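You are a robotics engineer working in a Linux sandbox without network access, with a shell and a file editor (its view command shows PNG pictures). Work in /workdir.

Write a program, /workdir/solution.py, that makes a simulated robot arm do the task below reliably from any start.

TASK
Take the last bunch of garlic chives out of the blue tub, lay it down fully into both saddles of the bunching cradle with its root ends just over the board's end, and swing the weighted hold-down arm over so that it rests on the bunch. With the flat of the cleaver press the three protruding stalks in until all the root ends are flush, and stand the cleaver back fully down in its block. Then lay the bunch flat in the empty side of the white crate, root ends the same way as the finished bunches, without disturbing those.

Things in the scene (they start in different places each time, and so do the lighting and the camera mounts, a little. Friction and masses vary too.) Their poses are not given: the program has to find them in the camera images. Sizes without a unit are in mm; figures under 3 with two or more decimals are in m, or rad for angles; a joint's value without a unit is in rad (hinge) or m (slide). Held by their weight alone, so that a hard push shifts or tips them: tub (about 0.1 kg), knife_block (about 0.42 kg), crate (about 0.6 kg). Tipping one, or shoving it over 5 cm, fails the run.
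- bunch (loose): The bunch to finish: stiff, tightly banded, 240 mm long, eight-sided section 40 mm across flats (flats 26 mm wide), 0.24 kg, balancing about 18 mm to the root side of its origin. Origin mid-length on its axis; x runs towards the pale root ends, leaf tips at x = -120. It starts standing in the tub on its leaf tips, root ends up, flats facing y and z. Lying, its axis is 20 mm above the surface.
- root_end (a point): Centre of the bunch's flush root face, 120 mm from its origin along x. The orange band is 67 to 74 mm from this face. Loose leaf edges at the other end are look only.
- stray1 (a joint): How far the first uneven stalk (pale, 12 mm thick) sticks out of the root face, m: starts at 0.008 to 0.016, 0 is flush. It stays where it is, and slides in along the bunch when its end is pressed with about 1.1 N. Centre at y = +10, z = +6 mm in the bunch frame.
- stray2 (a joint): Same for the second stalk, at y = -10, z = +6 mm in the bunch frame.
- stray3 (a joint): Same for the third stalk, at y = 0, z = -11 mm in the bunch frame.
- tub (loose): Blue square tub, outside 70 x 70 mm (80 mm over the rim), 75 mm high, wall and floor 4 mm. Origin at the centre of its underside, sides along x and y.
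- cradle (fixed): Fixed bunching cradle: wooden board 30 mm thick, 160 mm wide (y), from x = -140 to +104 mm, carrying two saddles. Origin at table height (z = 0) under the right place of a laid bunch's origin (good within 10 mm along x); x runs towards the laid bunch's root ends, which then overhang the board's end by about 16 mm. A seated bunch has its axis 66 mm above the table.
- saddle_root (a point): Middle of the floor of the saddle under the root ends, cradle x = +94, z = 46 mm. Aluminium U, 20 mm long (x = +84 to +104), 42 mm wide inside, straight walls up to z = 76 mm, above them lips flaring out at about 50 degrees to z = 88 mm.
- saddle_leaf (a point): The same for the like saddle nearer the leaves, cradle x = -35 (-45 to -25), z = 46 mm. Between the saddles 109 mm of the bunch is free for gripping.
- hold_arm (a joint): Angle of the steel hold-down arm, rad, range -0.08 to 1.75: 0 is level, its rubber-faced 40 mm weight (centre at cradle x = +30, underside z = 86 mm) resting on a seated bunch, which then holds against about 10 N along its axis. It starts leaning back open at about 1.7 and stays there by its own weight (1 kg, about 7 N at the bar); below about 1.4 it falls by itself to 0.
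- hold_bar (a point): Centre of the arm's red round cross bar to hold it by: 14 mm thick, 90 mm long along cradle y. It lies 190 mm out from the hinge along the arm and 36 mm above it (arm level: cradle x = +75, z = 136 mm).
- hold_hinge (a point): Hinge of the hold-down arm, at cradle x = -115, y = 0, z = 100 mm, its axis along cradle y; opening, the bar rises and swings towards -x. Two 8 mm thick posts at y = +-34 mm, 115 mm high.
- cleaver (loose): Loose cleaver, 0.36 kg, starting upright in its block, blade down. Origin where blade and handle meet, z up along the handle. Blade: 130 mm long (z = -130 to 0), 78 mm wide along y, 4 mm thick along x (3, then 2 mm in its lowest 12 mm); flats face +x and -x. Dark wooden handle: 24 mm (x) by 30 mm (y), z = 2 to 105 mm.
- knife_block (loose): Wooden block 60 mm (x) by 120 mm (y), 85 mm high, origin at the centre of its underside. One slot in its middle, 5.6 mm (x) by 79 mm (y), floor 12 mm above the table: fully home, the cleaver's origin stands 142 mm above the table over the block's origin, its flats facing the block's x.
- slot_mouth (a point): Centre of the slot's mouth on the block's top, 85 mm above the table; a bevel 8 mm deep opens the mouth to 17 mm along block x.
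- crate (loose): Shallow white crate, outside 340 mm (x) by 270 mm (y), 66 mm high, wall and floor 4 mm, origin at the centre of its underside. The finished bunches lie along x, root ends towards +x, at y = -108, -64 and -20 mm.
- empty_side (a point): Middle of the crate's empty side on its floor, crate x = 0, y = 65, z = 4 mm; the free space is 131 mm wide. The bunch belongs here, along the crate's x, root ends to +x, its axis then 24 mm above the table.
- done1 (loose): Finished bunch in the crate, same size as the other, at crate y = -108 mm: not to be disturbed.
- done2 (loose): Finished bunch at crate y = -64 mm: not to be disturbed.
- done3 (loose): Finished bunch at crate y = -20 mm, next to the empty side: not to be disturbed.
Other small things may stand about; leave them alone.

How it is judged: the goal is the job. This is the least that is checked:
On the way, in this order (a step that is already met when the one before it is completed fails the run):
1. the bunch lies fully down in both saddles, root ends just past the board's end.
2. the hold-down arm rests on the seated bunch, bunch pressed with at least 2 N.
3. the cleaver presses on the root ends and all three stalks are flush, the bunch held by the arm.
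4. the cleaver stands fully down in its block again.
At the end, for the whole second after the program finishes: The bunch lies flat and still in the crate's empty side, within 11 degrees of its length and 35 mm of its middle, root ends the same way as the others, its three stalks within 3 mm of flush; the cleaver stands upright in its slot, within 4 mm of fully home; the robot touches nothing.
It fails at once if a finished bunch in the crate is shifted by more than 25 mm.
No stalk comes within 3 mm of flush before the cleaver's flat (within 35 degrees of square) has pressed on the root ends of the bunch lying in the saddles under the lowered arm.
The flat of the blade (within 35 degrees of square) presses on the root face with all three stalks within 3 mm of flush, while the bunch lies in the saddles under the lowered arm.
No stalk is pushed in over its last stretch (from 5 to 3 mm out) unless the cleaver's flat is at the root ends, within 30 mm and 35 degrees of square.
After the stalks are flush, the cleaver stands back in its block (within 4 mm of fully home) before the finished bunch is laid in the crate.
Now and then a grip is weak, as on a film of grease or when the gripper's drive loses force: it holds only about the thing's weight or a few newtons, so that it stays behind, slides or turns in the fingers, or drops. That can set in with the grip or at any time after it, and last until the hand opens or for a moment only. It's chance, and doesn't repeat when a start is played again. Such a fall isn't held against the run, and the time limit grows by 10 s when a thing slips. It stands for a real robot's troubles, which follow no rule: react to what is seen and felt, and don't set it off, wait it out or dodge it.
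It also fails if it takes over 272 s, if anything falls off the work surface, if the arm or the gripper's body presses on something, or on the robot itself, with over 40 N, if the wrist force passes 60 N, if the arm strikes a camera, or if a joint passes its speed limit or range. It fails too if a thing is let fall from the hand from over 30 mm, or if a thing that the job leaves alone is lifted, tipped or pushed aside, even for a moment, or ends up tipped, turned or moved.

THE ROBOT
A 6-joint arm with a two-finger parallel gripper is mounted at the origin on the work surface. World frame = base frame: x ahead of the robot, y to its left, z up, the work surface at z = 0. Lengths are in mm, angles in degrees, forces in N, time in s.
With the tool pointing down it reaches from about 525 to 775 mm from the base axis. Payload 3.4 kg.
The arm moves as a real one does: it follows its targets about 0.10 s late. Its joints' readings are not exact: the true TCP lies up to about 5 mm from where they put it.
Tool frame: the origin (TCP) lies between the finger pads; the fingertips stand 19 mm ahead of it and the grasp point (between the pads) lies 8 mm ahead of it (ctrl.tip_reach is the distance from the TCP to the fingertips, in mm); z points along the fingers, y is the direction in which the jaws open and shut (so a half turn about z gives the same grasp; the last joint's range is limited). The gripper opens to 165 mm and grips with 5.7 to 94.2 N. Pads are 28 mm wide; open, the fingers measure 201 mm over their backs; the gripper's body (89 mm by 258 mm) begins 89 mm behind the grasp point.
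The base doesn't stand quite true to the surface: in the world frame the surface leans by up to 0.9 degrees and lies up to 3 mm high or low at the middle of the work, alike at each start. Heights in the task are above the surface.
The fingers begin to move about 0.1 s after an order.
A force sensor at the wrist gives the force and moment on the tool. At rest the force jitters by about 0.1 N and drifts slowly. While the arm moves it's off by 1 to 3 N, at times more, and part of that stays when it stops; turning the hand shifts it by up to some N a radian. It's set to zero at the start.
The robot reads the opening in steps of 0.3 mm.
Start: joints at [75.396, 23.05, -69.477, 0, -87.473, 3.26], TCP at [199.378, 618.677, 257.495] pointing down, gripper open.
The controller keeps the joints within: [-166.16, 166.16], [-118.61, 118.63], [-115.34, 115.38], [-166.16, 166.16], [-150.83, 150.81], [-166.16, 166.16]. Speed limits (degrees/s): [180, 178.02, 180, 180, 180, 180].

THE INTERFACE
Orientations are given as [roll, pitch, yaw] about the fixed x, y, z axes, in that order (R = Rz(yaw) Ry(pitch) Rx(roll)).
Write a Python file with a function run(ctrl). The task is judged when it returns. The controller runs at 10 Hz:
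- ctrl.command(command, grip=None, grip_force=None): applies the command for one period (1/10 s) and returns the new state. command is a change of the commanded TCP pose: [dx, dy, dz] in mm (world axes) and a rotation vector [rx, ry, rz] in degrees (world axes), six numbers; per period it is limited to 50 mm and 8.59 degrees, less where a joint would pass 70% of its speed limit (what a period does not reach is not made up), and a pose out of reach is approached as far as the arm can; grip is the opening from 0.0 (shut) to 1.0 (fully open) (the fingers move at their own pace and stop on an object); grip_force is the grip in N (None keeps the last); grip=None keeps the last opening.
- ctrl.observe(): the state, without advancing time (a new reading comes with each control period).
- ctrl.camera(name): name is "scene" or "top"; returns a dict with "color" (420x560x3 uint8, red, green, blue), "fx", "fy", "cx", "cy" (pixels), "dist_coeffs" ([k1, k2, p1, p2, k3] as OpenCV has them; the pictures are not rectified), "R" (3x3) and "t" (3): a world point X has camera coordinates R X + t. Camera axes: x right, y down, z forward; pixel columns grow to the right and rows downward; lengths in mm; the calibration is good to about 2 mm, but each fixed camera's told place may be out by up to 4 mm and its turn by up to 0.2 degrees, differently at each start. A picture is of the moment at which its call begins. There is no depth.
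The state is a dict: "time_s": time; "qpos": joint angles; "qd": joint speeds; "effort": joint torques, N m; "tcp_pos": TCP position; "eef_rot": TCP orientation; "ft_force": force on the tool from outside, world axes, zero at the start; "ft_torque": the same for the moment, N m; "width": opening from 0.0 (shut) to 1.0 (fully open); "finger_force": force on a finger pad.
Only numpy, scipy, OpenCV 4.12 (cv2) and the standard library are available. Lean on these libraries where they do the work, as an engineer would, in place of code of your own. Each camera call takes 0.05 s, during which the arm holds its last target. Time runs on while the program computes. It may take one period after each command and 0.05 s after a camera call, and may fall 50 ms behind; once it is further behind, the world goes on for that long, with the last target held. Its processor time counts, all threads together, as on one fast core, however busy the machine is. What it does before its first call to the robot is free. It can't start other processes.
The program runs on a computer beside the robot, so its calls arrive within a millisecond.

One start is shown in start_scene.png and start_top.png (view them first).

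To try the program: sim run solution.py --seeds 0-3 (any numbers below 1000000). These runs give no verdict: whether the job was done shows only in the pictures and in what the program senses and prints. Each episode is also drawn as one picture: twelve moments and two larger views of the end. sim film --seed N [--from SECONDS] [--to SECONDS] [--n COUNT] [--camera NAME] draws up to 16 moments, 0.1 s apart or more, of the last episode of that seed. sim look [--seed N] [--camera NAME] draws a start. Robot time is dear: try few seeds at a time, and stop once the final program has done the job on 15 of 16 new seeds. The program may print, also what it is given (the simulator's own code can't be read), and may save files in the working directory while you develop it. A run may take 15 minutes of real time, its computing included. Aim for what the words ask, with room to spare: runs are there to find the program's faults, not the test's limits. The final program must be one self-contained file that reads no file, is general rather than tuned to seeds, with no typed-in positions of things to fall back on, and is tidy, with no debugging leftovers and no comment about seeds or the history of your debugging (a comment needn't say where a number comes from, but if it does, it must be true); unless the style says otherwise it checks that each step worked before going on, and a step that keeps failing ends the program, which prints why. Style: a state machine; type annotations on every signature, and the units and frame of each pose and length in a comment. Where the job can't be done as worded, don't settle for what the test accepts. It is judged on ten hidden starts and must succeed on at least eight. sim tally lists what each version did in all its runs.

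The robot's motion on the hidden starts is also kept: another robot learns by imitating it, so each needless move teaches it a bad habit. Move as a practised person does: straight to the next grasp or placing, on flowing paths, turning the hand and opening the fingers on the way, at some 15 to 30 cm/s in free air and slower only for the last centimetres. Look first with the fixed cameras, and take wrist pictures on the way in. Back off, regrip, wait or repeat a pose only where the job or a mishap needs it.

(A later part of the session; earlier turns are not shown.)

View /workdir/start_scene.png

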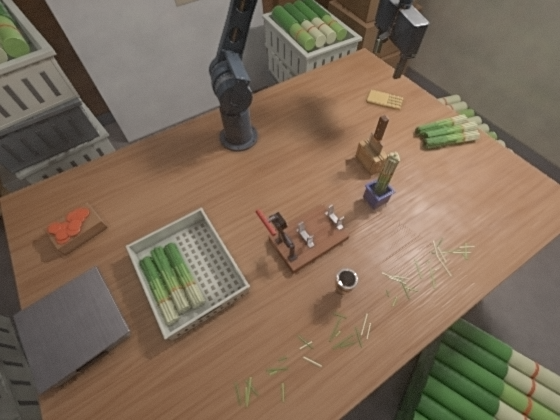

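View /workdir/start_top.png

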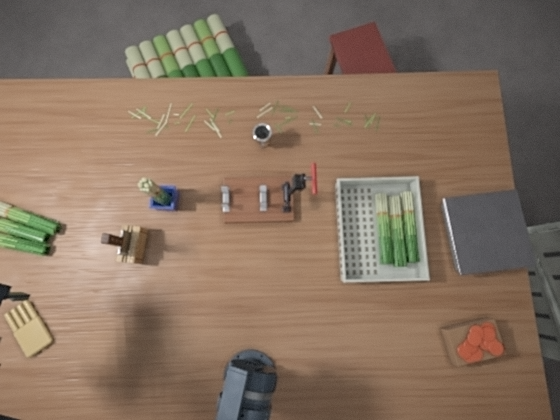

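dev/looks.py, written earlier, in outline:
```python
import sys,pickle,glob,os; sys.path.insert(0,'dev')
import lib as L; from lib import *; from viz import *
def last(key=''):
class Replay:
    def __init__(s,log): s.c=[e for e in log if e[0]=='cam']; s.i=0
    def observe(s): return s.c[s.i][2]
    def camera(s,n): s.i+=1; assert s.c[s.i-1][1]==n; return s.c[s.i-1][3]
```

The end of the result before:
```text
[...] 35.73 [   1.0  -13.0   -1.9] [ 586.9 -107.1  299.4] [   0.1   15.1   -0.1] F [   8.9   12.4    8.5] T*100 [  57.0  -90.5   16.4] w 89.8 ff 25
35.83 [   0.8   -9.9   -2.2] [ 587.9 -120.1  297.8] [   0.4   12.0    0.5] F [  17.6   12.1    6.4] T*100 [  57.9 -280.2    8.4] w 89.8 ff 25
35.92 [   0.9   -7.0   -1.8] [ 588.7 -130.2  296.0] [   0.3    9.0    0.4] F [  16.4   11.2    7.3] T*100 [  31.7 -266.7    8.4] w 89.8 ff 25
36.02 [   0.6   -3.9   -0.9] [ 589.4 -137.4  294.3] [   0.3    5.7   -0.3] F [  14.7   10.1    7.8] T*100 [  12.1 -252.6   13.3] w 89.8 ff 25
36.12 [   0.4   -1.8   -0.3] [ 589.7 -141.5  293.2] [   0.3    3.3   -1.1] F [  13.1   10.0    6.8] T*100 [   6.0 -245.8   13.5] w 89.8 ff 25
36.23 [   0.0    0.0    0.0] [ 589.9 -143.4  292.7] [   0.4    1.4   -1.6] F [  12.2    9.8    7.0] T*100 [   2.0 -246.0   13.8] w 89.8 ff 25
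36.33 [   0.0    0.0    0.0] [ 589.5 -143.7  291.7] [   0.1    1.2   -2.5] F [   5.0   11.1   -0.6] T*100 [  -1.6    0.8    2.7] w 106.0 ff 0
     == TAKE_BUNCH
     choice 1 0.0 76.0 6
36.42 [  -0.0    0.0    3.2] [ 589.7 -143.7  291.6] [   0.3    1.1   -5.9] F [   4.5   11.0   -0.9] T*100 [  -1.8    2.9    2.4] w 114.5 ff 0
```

```bash
cd /workdir; cat > dev/ls.py <<'E'
import sys,pickle,glob
for f in sorted(glob.glob('data/run_*.pkl'),key=lambda f:f.split('_')[-1]):
    log=pickle.load(open(f,'rb'))
    print(f,[('%.1f'%e[2]['time_s']) for e in log if e[0]=='cam' and e[1]=='top'],[(round(e[1],1),list(e[2].values())[0][0]) for e in log if e[0]=='obj'])
E
python3 dev/ls.py
```

```text
data/run_68751_223083.pkl ['0.0', '4.8', '6.6', '8.8'] []
data/run_68751_223153.pkl ['0.0', '5.0', '6.8', '9.1', '15.0'] []
data/run_68751_223229.pkl ['0.0', '4.9', '6.8', '9.2', '14.8', '22.4', '25.2', '28.3', '33.9', '39.7', '45.6', '47.7', '51.5', '54.3'] []
data/run_83227_223341.pkl ['0.0'] []
data/run_75381_223346.pkl ['0.0', '4.3', '6.2', '10.1'] []
data/run_100120_223350.pkl ['0.0', '5.6', '7.5', '9.9'] []
data/run_78686_223369.pkl ['0.0', '4.3', '6.2', '10.2', '15.9', '23.6', '26.4', '27.8', '32.0', '37.8', '43.6', '45.7', '49.3', '52.1'] []
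data/run_102396_223373.pkl ['0.0', '5.7', '7.6', '10.0', '14.8', '22.7', '25.5', '27.3', '31.9', '37.8', '43.7', '45.8', '49.4', '52.2'] []
data/run_81043_223378.pkl ['0.0', '5.5', '7.4', '9.8', '14.5', '22.3', '25.1', '26.8', '31.3', '37.2', '43.1', '45.2', '48.8', '51.6'] []
data/run_75381_223655.pkl ['0.0', '4.4', '6.3', '10.3', '15.2', '22.1', '24.9', '26.2', '30.2', '35.9', '41.7', '43.8', '47.5', '50.3'] []
data/run_83227_223685.pkl ['0.0', '4.6', '6.5', '10.8', '15.5', '23.3', '26.1', '27.3', '31.5', '37.2', '43.1', '45.2', '48.8', '51.6'] []
data/run_100120_223685.pkl ['0.0', '5.5', '7.4', '9.8', '15.4', '23.5', '26.3', '28.2', '32.7', '38.6', '44.4', '46.5', '50.2', '53.0'] []
data/run_114053_223693.pkl ['0.0', '4.6'] []
data/run_110079_223707.pkl ['0.0', '4.9', '6.8', '10.0', '15.6', '23.6', '26.4', '27.8', '31.8'] []
data/run_71759_223720.pkl ['0.0', '5.9', '7.8', '10.2', '15.7', '22.8', '25.6', '27.5', '32.0', '37.8', '43.6', '45.7', '49.4', '52.2'] []
data/run_64903_223722.pkl ['0.0', '4.5', '6.4', '10.4', '16.0', '24.0', '26.8', '28.1', '32.1', '38.0', '43.9', '46.0', '49.5', '52.3'] []
data/run_89370_224241.pkl ['0.0', '4.6', '6.7'] [(6.7, 'bunch')]
data/run_110079_224241.pkl ['0.0', '3.8', '5.9'] [(5.9, 'bunch')]
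data/run_114053_224265.pkl ['0.0', '4.2', '6.2', '9.1', '12.5', '20.6', '23.1', '24.3', '27.9', '38.2', '40.1', '44.1', '46.7'] [(6.2, 'bunch'), (9.1, 'bunch'), (23.1, 'cleaver'), (24.3, 'cleaver'), (27.9, 'cleaver'), (40.1, 'bunch'), (44.1, 'bunch')]
```

```bash
cd /workdir; cat > dev/mkset.py <<'E'
import sys; sys.path.insert(0,'dev')
from looks import *
out=[]
for f in sorted(glob.glob('data/run_*.pkl'),key=lambda f:f.split('_')[-1]):
    log=pickle.load(open(f,'rb'))
    if sum(e[0]=='cam' for e in log)<6: continue
    cmds=[e[3] for e in log if e[0]=='cmd']; r=Replay(log); eyes=Eyes(r); S=eyes.survey()
    bodies=[Body(SHAPES[n],s.pose) for n,s in S.items() if n not in('bunch','cleaver')]
    cur=None; seenb=0; nb=0
    while r.i<len(r.c):
        st=r.c[r.i][2]; t=st['time_s']; shots=[r.c[r.i][3],r.c[r.i+1][3]]; sight=eyes.look(bodies); P={n:eyes.corrected(s) for n,s in S.items()}
        w=st['width']*165; name='bunch' if 38<w<42 else 'cleaver' if 22<w<25 else None
        tcp=sight.robot[-1][-1].pose
        if name and st['finger_force']>10:
            k=max(i for i,c in enumerate(cmds) if c['time_s']<=t and c['finger_force']<10)+2
            T=link_poses(cmds[k]['qpos'])[-1]; gp=transform(T,[8*Z])[0]
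            if name=='cleaver': B=P['cleaver'].copy(); B[:3,3]=gp-40*UP; kind='cleaver'
            elif t<20:
                B=P['bunch'].copy(); d=(gp-B[:3,3])@T[:3,1]; B=shifted(B,d*T[:3,1]); kind='tub' if t-cmds[k]['time_s']<1.6 else 'cradle'
            else:
                B=P['cradle']@SEATED; B[:3,3]=gp-18*B[:3,0]; kind='lift2' if t-cmds[k]['time_s']<1.8 else 'crate'
            grip=inverse(B)@T
        elif t>45 and len(r.c)==r.i: name,kind,grip='bunch','final',inverse(P['crate']@PACKED)@tcp
        else: continue
        out.append(dict(f=f,t=t,name=name,kind=kind,grip=grip,shots=shots,first=[e[3] for e in r.c[:2]],shifts=[v.shift for v in sight.views],states=[r.c[r.i-2][2],r.c[r.i-1][2]],P=P,S=S))
pickle.dump(out,open('data/set.pkl','wb')); print(Counter(o['kind'] for o in out))
E
python3 dev/mkset.py
cat > dev/ds.py <<'E'
import sys; sys.path.insert(0,'dev')
from looks import *
SET=pickle.load(open('data/set.pkl','rb'))
def sight_of(o):
    vs=[View(s) for s in o['shots']]
    for v,s in zip(vs,o['shifts']): v.shift=s
    return Sight(vs,[robot_bodies(s['qpos'],s['width']*165) for s in o['states']])
def greenness(rgb):
    t=16*np.sqrt(rgb); return t@np.array([-.6,1.2,-.6],np.float32)
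if __name__=='__main__':
    ims=[]
    for o in [o for o in SET if o['kind']==sys.argv[1]][int(sys.argv[2]):][:12]:
        s=sight_of(o); b=[Body(SHAPES[o['name']],s.robot[-1][-1].pose@inverse(o['grip']))]
        for v in s.from_hand():
            ims.append(draw(L,v,b,b[0].pose[:3,3],48,2.1))
            w=copy.copy(v); g=greenness(v.rgb); w.rgb=np.dstack([-g*12,g*6,(g-20)*0+(g>6)*80]).clip(0,255); ims.append(draw(L,w,[],b[0].pose[:3,3],48,2.1))
    sheet(ims,8)
E
python3 dev/ds.py tub 3
```

View /workdir/pics/za.png

```text
Counter({'cleaver': 33, 'tub': 17, 'cradle': 15, 'lift2': 10, 'crate': 10, 'final': 10})
```

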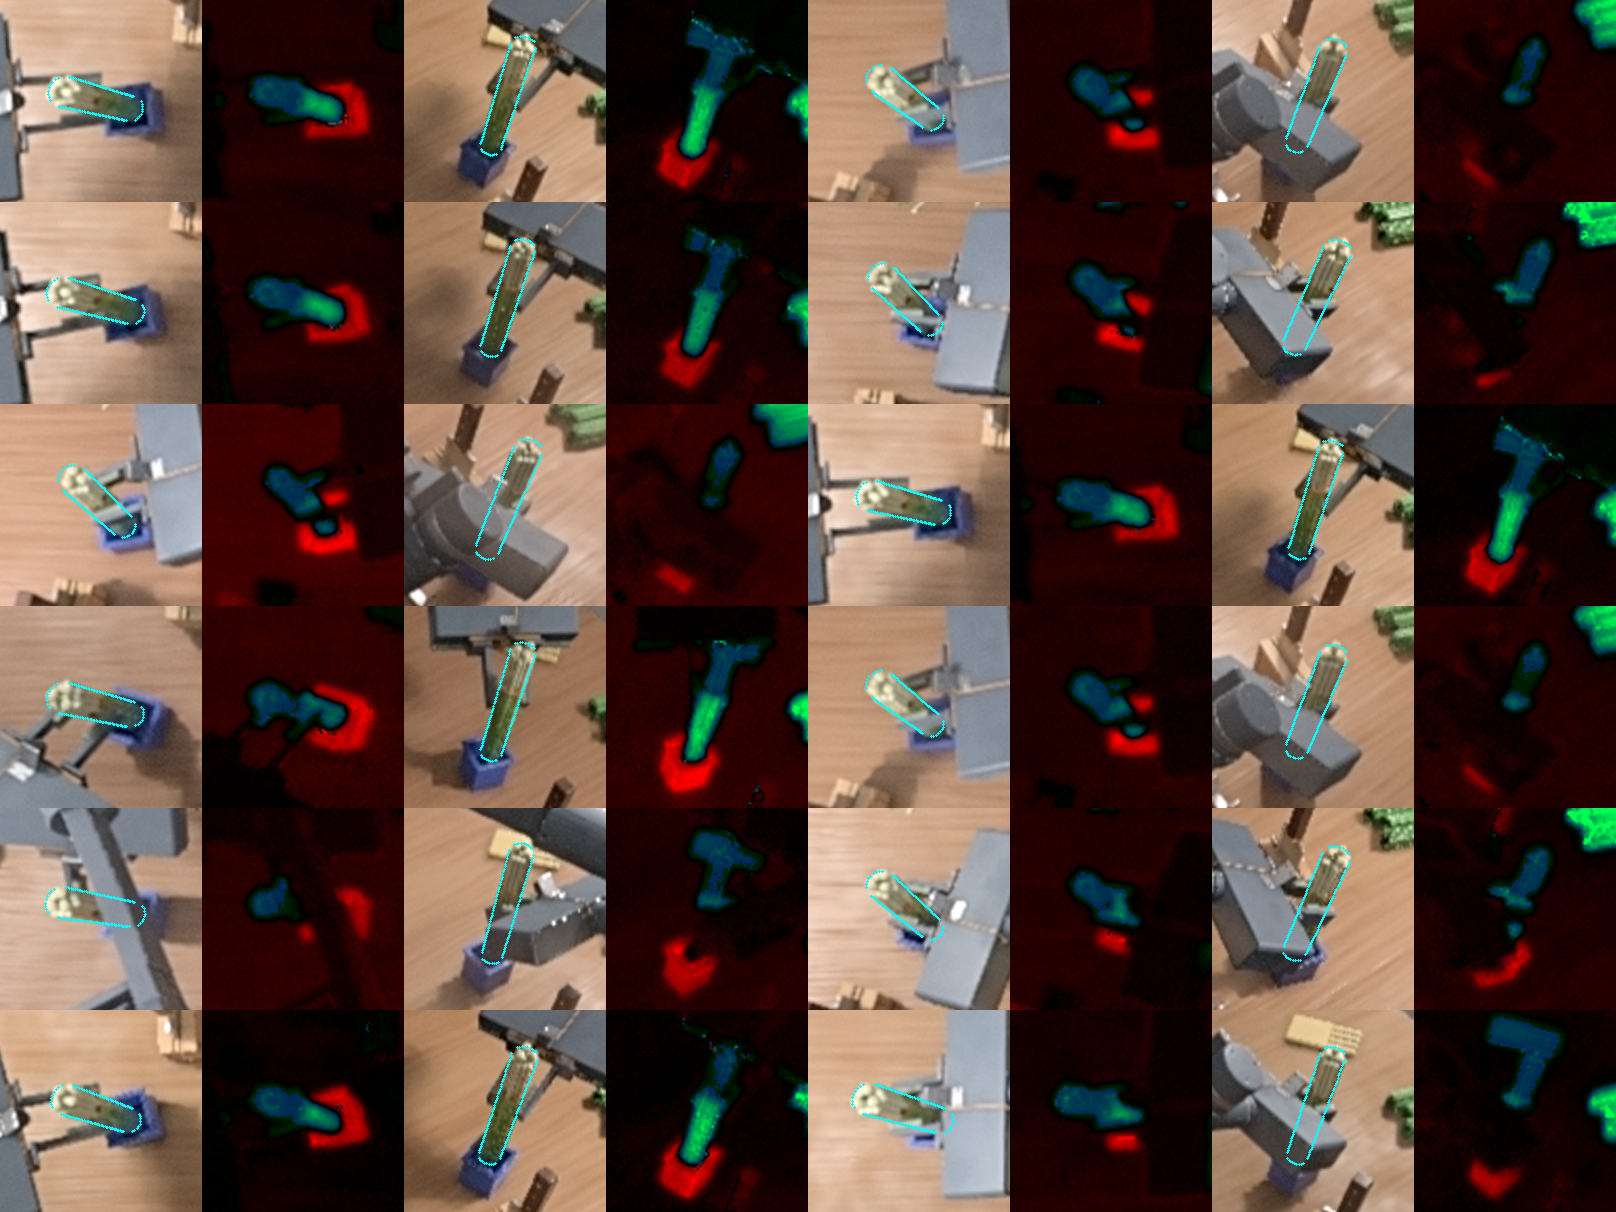

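```bash
cd /workdir; cat > dev/ev.py <<'E'
import sys; sys.path.insert(0,'dev')
from ds import *
np.set_printoptions(precision=2,suppress=True,linewidth=220)
GREENER=np.array([-.6,1.2,-.6])
def prep(o):
    s=sight_of(o); vs=s.from_hand()
    for v,f,i in zip(vs,o['first'],range(2)):
        g=greenness(v.rgb); f=View(f); g0=cv2.dilate(greenness(f.rgb),np.ones((3,3)))
        ends=f.project(transform(o['S']['bunch'].pose,[-120*X,136*X])).round().astype(int)
        cv2.line(g0,*map(tuple,ends.tolist()),0,30)
        old=ramp(g0,14,20)
        c=dict(v.colours); c['green']=ramp(g,12,24)*(1-old); c['pale']=ramp(g,3,9)*(1-old); v.colours=c
    return s,vs
def col(vs,pose):
    stations=np.r_[np.linspace(-116,42,24),np.linspace(58,117,9)][:,None,None]; around=np.radians([-50,0,50])[:,None]
    def score(poses,soft):
        axis,centre=poses[:,None,None,:3,0],poses[:,None,None,:3,3]; total=np.zeros(len(poses))
        for view in vs:
            side=19*unit(np.cross(axis,view.eye-centre))
            p=(centre+stations*axis+np.sin(around)*side+np.cos(around)*np.cross(side,axis)).reshape(len(poses),-1,3)
            g=view.colour_at('green',p); b=view.colour_at('pale',p); w=view.colour_at('wood',p)*(1-b)
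            total+=.6*b.sum(1)+.4*g[:,:72].sum(1)+.4*(b-2*g)[:,72:].sum(1)-.6*w.sum(1)
        return total/(len(vs)*99)
    return score
ROD=Shape(BUNCH.solids,rods=[Rod(-120*X,123*X,20,(GREENER,GREENER))])
ROD2=Shape(BUNCH.solids,rods=[Rod(-120*X,46*X,20,(GREENER,GREENER)),Rod(46*X,123*X,20,(GREENER,GREENER))])
def edge(vs,pose): return edge_score(vs,Body(ROD,pose))
def both(vs,pose):
    a,b=col(vs,pose),edge(vs,pose); return lambda p,s:a(p,s)+.15*b(p,s)
def test(o,s,vs,fn,off):
    tcp=s.robot[-1][-1].pose; held=inverse(o['grip']); along=held[:3,0]
    def mv(offs,held): return make_pose(offs[:,:1]*along+offs[:,1:2]*np.cross(Y,along),offs[:,2:]*Y)@held
    true=held; held=mv(np.array([off],float),held)[0]; rate=fn(vs,tcp@held)
    sc=lambda offs,soft:rate(tcp@mv(offs,held),soft)
    near,un=climb(sc,[3,2,2],3,2); far,best=climb(sc,[66,16,32] if o['kind']!='tub' else [66,0,0],(23,5,13),4)
    d=difference(true,mv(far[None],held)[0])
    return best-un,un,d[0]@along,d[0]@np.cross(Y,along),d[1][1]
for kind in sys.argv[1].split(','):
  for o in [o for o in SET if o['kind']==kind]:
    s,vs=prep(o); line=kind
    for fn in (col,edge,both):
        r=test(o,s,vs,fn,[0,0,0]); q=[test(o,s,vs,fn,off)[0] for off in ([20,0,0],[-20,0,0],[0,0,12])]
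        line+=' | %5.2f (%4.2f) %4.0f %3.0f %3.0f  det %5.2f %5.2f %5.2f'%(*r,*q)
    print(line)
E
python3 dev/ev.py tub,cradle,lift2,crate
```

```text
tub | -0.00 (0.37)   22   0   0  det -0.02  0.03 -0.01 |  0.00 (0.97)  -11   0   0  det  0.14 -0.01 -0.16 | -0.00 (0.51)    7   0   0  det  0.00  0.02 -0.03
tub |  0.01 (0.38)   26   0   0  det -0.03  0.07  0.02 | -0.01 (0.97)    1   0   0  det  0.05  0.06 -0.17 | -0.00 (0.52)   26  -0   0  det -0.03  0.06 -0.01
tub |  0.02 (0.36)   30  -0   0  det -0.01  0.09  0.02 | -0.01 (0.94)   -2   0   0  det  0.04  0.02 -0.15 |  0.01 (0.49)   22   0   0  det -0.02  0.07 -0.01
tub | -0.01 (0.84)    7   0   0  det -0.01  0.01 -0.09 |  0.02 (1.87)  -11   0   0  det  0.14 -0.03  0.09 | -0.00 (1.09)    5  -0   0  det  0.01  0.00 -0.14
tub |  0.01 (0.28)   28   0   0  det -0.01  0.06 -0.03 | -0.00 (1.00)   -2  -0   0  det  0.08  0.03 -0.11 |  0.00 (0.42)   14   0   0  det -0.00  0.05 -0.06
tub | -0.01 (0.73)   11  -0   0  det -0.01  0.01 -0.06 | -0.04 (1.66)  -11   0   0  det  0.02 -0.03 -0.06 | -0.01 (0.96)    7  -0   0  det -0.01 -0.00 -0.08
tub |  0.01 (0.33)   25   0   0  det -0.01  0.06 -0.03 | -0.04 (1.02)    2   0   0  det  0.04  0.01 -0.09 |  0.00 (0.47)   17  -0   0  det -0.00  0.04 -0.05
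tub | -0.00 (0.21)   29   0   0  det -0.03  0.04 -0.02 | -0.05 (1.04)   -5  -0   0  det  0.00  0.02 -0.13 | -0.02 (0.36)    8  -0   0  det -0.03  0.04 -0.04
tub | -0.02 (0.83)   10  -0   0  det -0.02 -0.00 -0.09 |  0.03 (1.82)  -16   0   0  det  0.12 -0.01 -0.01 | -0.01 (1.08)    4   0   0  det -0.00 -0.00 -0.15
tub |  0.00 (0.65)   15  -0   0  det -0.00  0.04 -0.08 |  0.01 (1.72)  -17  -0   0  det  0.14 -0.02 -0.21 | -0.01 (0.90)    5  -0   0  det  0.01  0.03 -0.13
tub |  0.02 (0.28)   26  -0   0  det  0.00  0.06 -0.03 | -0.00 (0.99)   -6   0   0  det  0.08  0.02 -0.11 |  0.00 (0.42)   11  -0   0  det  0.00  0.04 -0.06
tub |  0.08 (0.10)   46  -0   0  det  0.02  0.14  0.07 | -0.00 (0.77)   -3  -0   0  det  0.03  0.07 -0.13 |  0.06 (0.21)   43   0   0  det  0.01  0.12  0.05
tub |  0.01 (0.37)   34  -0   0  det -0.01  0.06 -0.03 | -0.03 (0.96)   -1   0   0  det -0.02  0.02 -0.11 | -0.01 (0.51)   34   0   0  det -0.01  0.05 -0.05
tub | -0.00 (0.67)   18  -0   0  det -0.01  0.01 -0.03 | -0.03 (1.64)   -6   0   0  det  0.03 -0.05 -0.07 | -0.00 (0.90)    9   0   0  det -0.00 -0.00 -0.06
tub |  0.07 (0.39)   61   0   0  det  0.03  0.12  0.04 | -0.07 (0.89)    0   0   0  det -0.04  0.01 -0.08 |  0.05 (0.53)   52  -0   0  det  0.01  0.12  0.03
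tub |  0.04 (0.09)   37  -0   0  det -0.01  0.10  0.03 | -0.00 (0.80)   -5   0   0  det  0.10  0.06 -0.10 |  0.01 (0.19)   31   0   0  det -0.02  0.08  0.01
tub |  0.04 (0.25)   40  -0   0  det -0.01  0.10  0.03 | -0.03 (0.85)    0   0   0  det  0.04 -0.01 -0.22 | -0.01 (0.37)   38   0   0  det -0.04  0.05 -0.00
cradle |  0.00 (0.78)   -9   3  -3  det  0.08  0.01  0.04 |  0.02 (2.22)    2  -4  -2  det  0.42  0.12  0.20 | -0.00 (1.11)   -7  -2  -2  det  0.13  0.02  0.06
cradle |  0.00 (0.78)  -10   3  -5  det  0.08  0.00  0.04 |  0.01 (2.20)    2  -3  -2  det  0.38  0.12  0.17 |  0.00 (1.10)   -7  -1  -3  det  0.13  0.02  0.06
cradle |  0.00 (0.77)  -10   3  -4  det  0.08  0.00  0.04 |  0.00 (2.26)    1  -4  -3  det  0.40  0.08  0.25 |  0.00 (1.11)   -9  -2  -3  det  0.13  0.02  0.07
cradle |  0.01 (0.76)  -10  -1  -1  det  0.08  0.01  0.03 |  0.01 (2.10)   -3   6   5  det  0.36  0.13  0.12 |  0.00 (1.07)   -9   3   2  det  0.12  0.01  0.03
cradle |  0.00 (0.72)  -10  -1  -1  det  0.08  0.01  0.03 |  0.01 (2.03)   -0   2   2  det  0.30  0.08  0.08 |  0.00 (1.01)   -9   1   1  det  0.12  0.02  0.03
cradle |  0.00 (0.71)   -8  -5   1  det  0.07  0.01  0.02 |  0.00 (2.05)   -2  -1   3  det  0.30  0.15  0.04 | -0.00 (1.01)   -7  -4   2  det  0.11  0.03  0.02
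cradle |  0.00 (0.72)   -6  -5  -5  det  0.07  0.03  0.03 |  0.00 (2.22)    1   4   1  det  0.34  0.11  0.24 |  0.00 (1.03)   -2   1  -0  det  0.11  0.04  0.05
cradle |  0.00 (0.72)   -9  -7   1  det  0.08  0.01  0.03 |  0.00 (2.08)   -1  -0   3  det  0.29  0.12  0.08 | -0.00 (1.02)   -9  -3   3  det  0.11  0.02  0.04
cradle |  0.01 (0.77)  -12  -2   1  det  0.08  0.00  0.03 |  0.02 (2.04)   -4   6   5  det  0.32  0.08  0.09 |  0.01 (1.06)   -9   3   2  det  0.13  0.01  0.03
cradle |  0.01 (0.75)  -12  -5   2  det  0.09  0.00  0.02 |  0.11 (2.15)   -3 -12  -5  det  0.49  0.22  0.25 |  0.02 (1.06)  -11  -8  -4  det  0.15  0.02  0.05
cradle |  0.01 (0.70)  -11  -3   1  det  0.08  0.01  0.03 |  0.00 (2.02)   -2   3   3  det  0.30  0.08  0.07 |  0.01 (0.99)  -11   1   3  det  0.12  0.01  0.03
cradle |  0.00 (0.67)   -7  -8  -3  det  0.06  0.02  0.01 |  0.00 (1.93)   -2  -6  -2  det  0.27  0.12  0.12 |  0.00 (0.95)   -5  -8  -5  det  0.10  0.03  0.03
cradle |  0.01 (0.76)  -10  -2  -0  det  0.08  0.00  0.02 |  0.02 (2.26)   -0   6   4  det  0.39  0.12  0.15 |  0.01 (1.08)  -10   3   2  det  0.13  0.02  0.03
cradle |  0.00 (0.73)   -8  -4   0  det  0.08  0.01  0.03 |  0.00 (2.12)   -1   0   1  det  0.32  0.11  0.12 | -0.00 (1.04)   -5  -2   0  det  0.12  0.01  0.04
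cradle |  0.01 (0.80)   -9  -9  -3  det  0.09  0.01  0.03 |  0.03 (2.12)   -2 -10  -2  det  0.32  0.16  0.15 |  0.01 (1.10)   -7 -10  -3  det  0.13  0.03  0.05
lift2 |  0.01 (0.74)  -12  -2  -7  det  0.09  0.01  0.06 |  0.03 (1.95)   -1 -11  -5  det  0.37  0.12  0.09 |  0.01 (1.02)  -10  -6 -11  det  0.14  0.02  0.07
lift2 |  0.01 (0.63)  -17   6   7  det  0.09  0.00  0.02 |  0.02 (1.81)   -2  10   7  det  0.24  0.07  0.12 |  0.00 (0.90)  -10   6   5  det  0.11  0.01  0.03
lift2 |  0.01 (0.62)  -19  13  14  det  0.09  0.01  0.03 |  0.01 (1.72)    1   8   1  det  0.35  0.09  0.16 |  0.01 (0.87)  -11   8   4  det  0.13  0.01  0.04
lift2 |  0.02 (0.62)  -15  -1   6  det  0.09  0.00  0.02 |  0.00 (1.75)   -4  -1   3  det  0.26  0.07  0.03 |  0.00 (0.88)  -13  -1   4  det  0.12  0.00  0.01
lift2 |  0.03 (0.64)  -22  18  19  det  0.10  0.02  0.04 |  0.05 (1.84)   -2   7   7  det  0.34  0.13  0.09 |  0.02 (0.91)  -13   7   8  det  0.14  0.02  0.03
lift2 |  0.03 (0.65)  -25  11  14  det  0.11  0.00  0.03 |  0.02 (1.87)   -7  -8  -6  det  0.37  0.03  0.12 |  0.02 (0.93)  -13  -2  -0  det  0.15  0.00  0.03
lift2 |  0.02 (0.59)  -19   7  17  det  0.09  0.02  0.02 |  0.02 (1.56)   -2   3   5  det  0.22  0.12  0.02 |  0.01 (0.82)  -15   4  11  det  0.10  0.02  0.01
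lift2 |  0.03 (0.63)  -29  11  21  det  0.10  0.02  0.03 |  0.03 (1.99)   -7   8   5  det  0.32  0.11  0.18 |  0.01 (0.93)  -11  10   9  det  0.13  0.02  0.04
lift2 |  0.02 (0.64)  -18   7  13  det  0.11  0.01  0.02 |  0.02 (1.88)   -4   4   7  det  0.29  0.12  0.01 |  0.01 (0.92)  -14   4   9  det  0.13  0.01  0.01
lift2 |  0.02 (0.64)  -20   7  15  det  0.09  0.01  0.02 |  0.01 (1.77)   -1   6   6  det  0.23  0.09  0.06 |  0.01 (0.90)  -12   6   7  det  0.10  0.01  0.01
crate |  0.10 (0.33)   43 -27  40  det  0.12  0.11  0.14 | -0.01 (0.69)   -5 -17 -22  det  0.19  0.09  0.12 |  0.07 (0.44)   49 -19  40  det  0.11  0.09  0.14
crate |  0.02 (0.26)  -51  14  40  det  0.06  0.01  0.03 |  0.00 (0.52)   -7  -1  -2  det  0.20  0.05  0.06 |  0.00 (0.33)  -10  11   4  det  0.08  0.01  0.01
crate |  0.09 (0.18)   54  37 -40  det  0.10  0.10  0.01 |  0.03 (0.26)  -13  15  28  det  0.21  0.09  0.00 |  0.08 (0.22)   53  37 -40  det  0.12  0.11  0.00
crate |  0.00 (0.30)  -21  13  18  det  0.04  0.01  0.01 |  0.00 (0.80)   -6   0   5  det  0.22  0.05  0.01 |  0.00 (0.42)   -7   3   6  det  0.08  0.01  0.00
crate |  0.12 (0.21)   56  37 -40  det  0.12  0.13  0.07 | -0.01 (0.19)  -11   4   8  det  0.11  0.02  0.01 |  0.10 (0.24)   54  29 -40  det  0.13  0.12  0.05
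crate |  0.00 (0.32)   -5   8   4  det  0.04  0.07  0.01 |  0.00 (0.85)   -2   3   1  det  0.24  0.10  0.04 |  0.00 (0.45)   -3   5   2  det  0.08  0.04  0.01
crate |  0.07 (0.19)   50  37 -40  det  0.09  0.08  0.01 |  0.03 (0.33)   -9   1  19  det  0.20  0.09  0.02 |  0.07 (0.23)   49  37 -40  det  0.11  0.09  0.00
crate |  0.00 (0.34)   -5   0   2  det  0.03  0.01  0.00 |  0.00 (0.96)   -1  -0   4  det  0.21  0.10  0.02 | -0.00 (0.48)   -4   0   2  det  0.06  0.03  0.01
crate |  0.00 (0.32)  -10  11  10  det  0.04  0.01  0.00 |  0.02 (0.69)   -5 -11  -5  det  0.21  0.06  0.03 |  0.00 (0.43)   -4   4   7  det  0.07  0.02  0.00
crate |  0.11 (0.28)   58  31 -40  det  0.13  0.13  0.01 |  0.02 (0.49)   -7  22  16  det  0.25  0.07  0.01 |  0.08 (0.35)   50  37 -40  det  0.13  0.10  0.01
```

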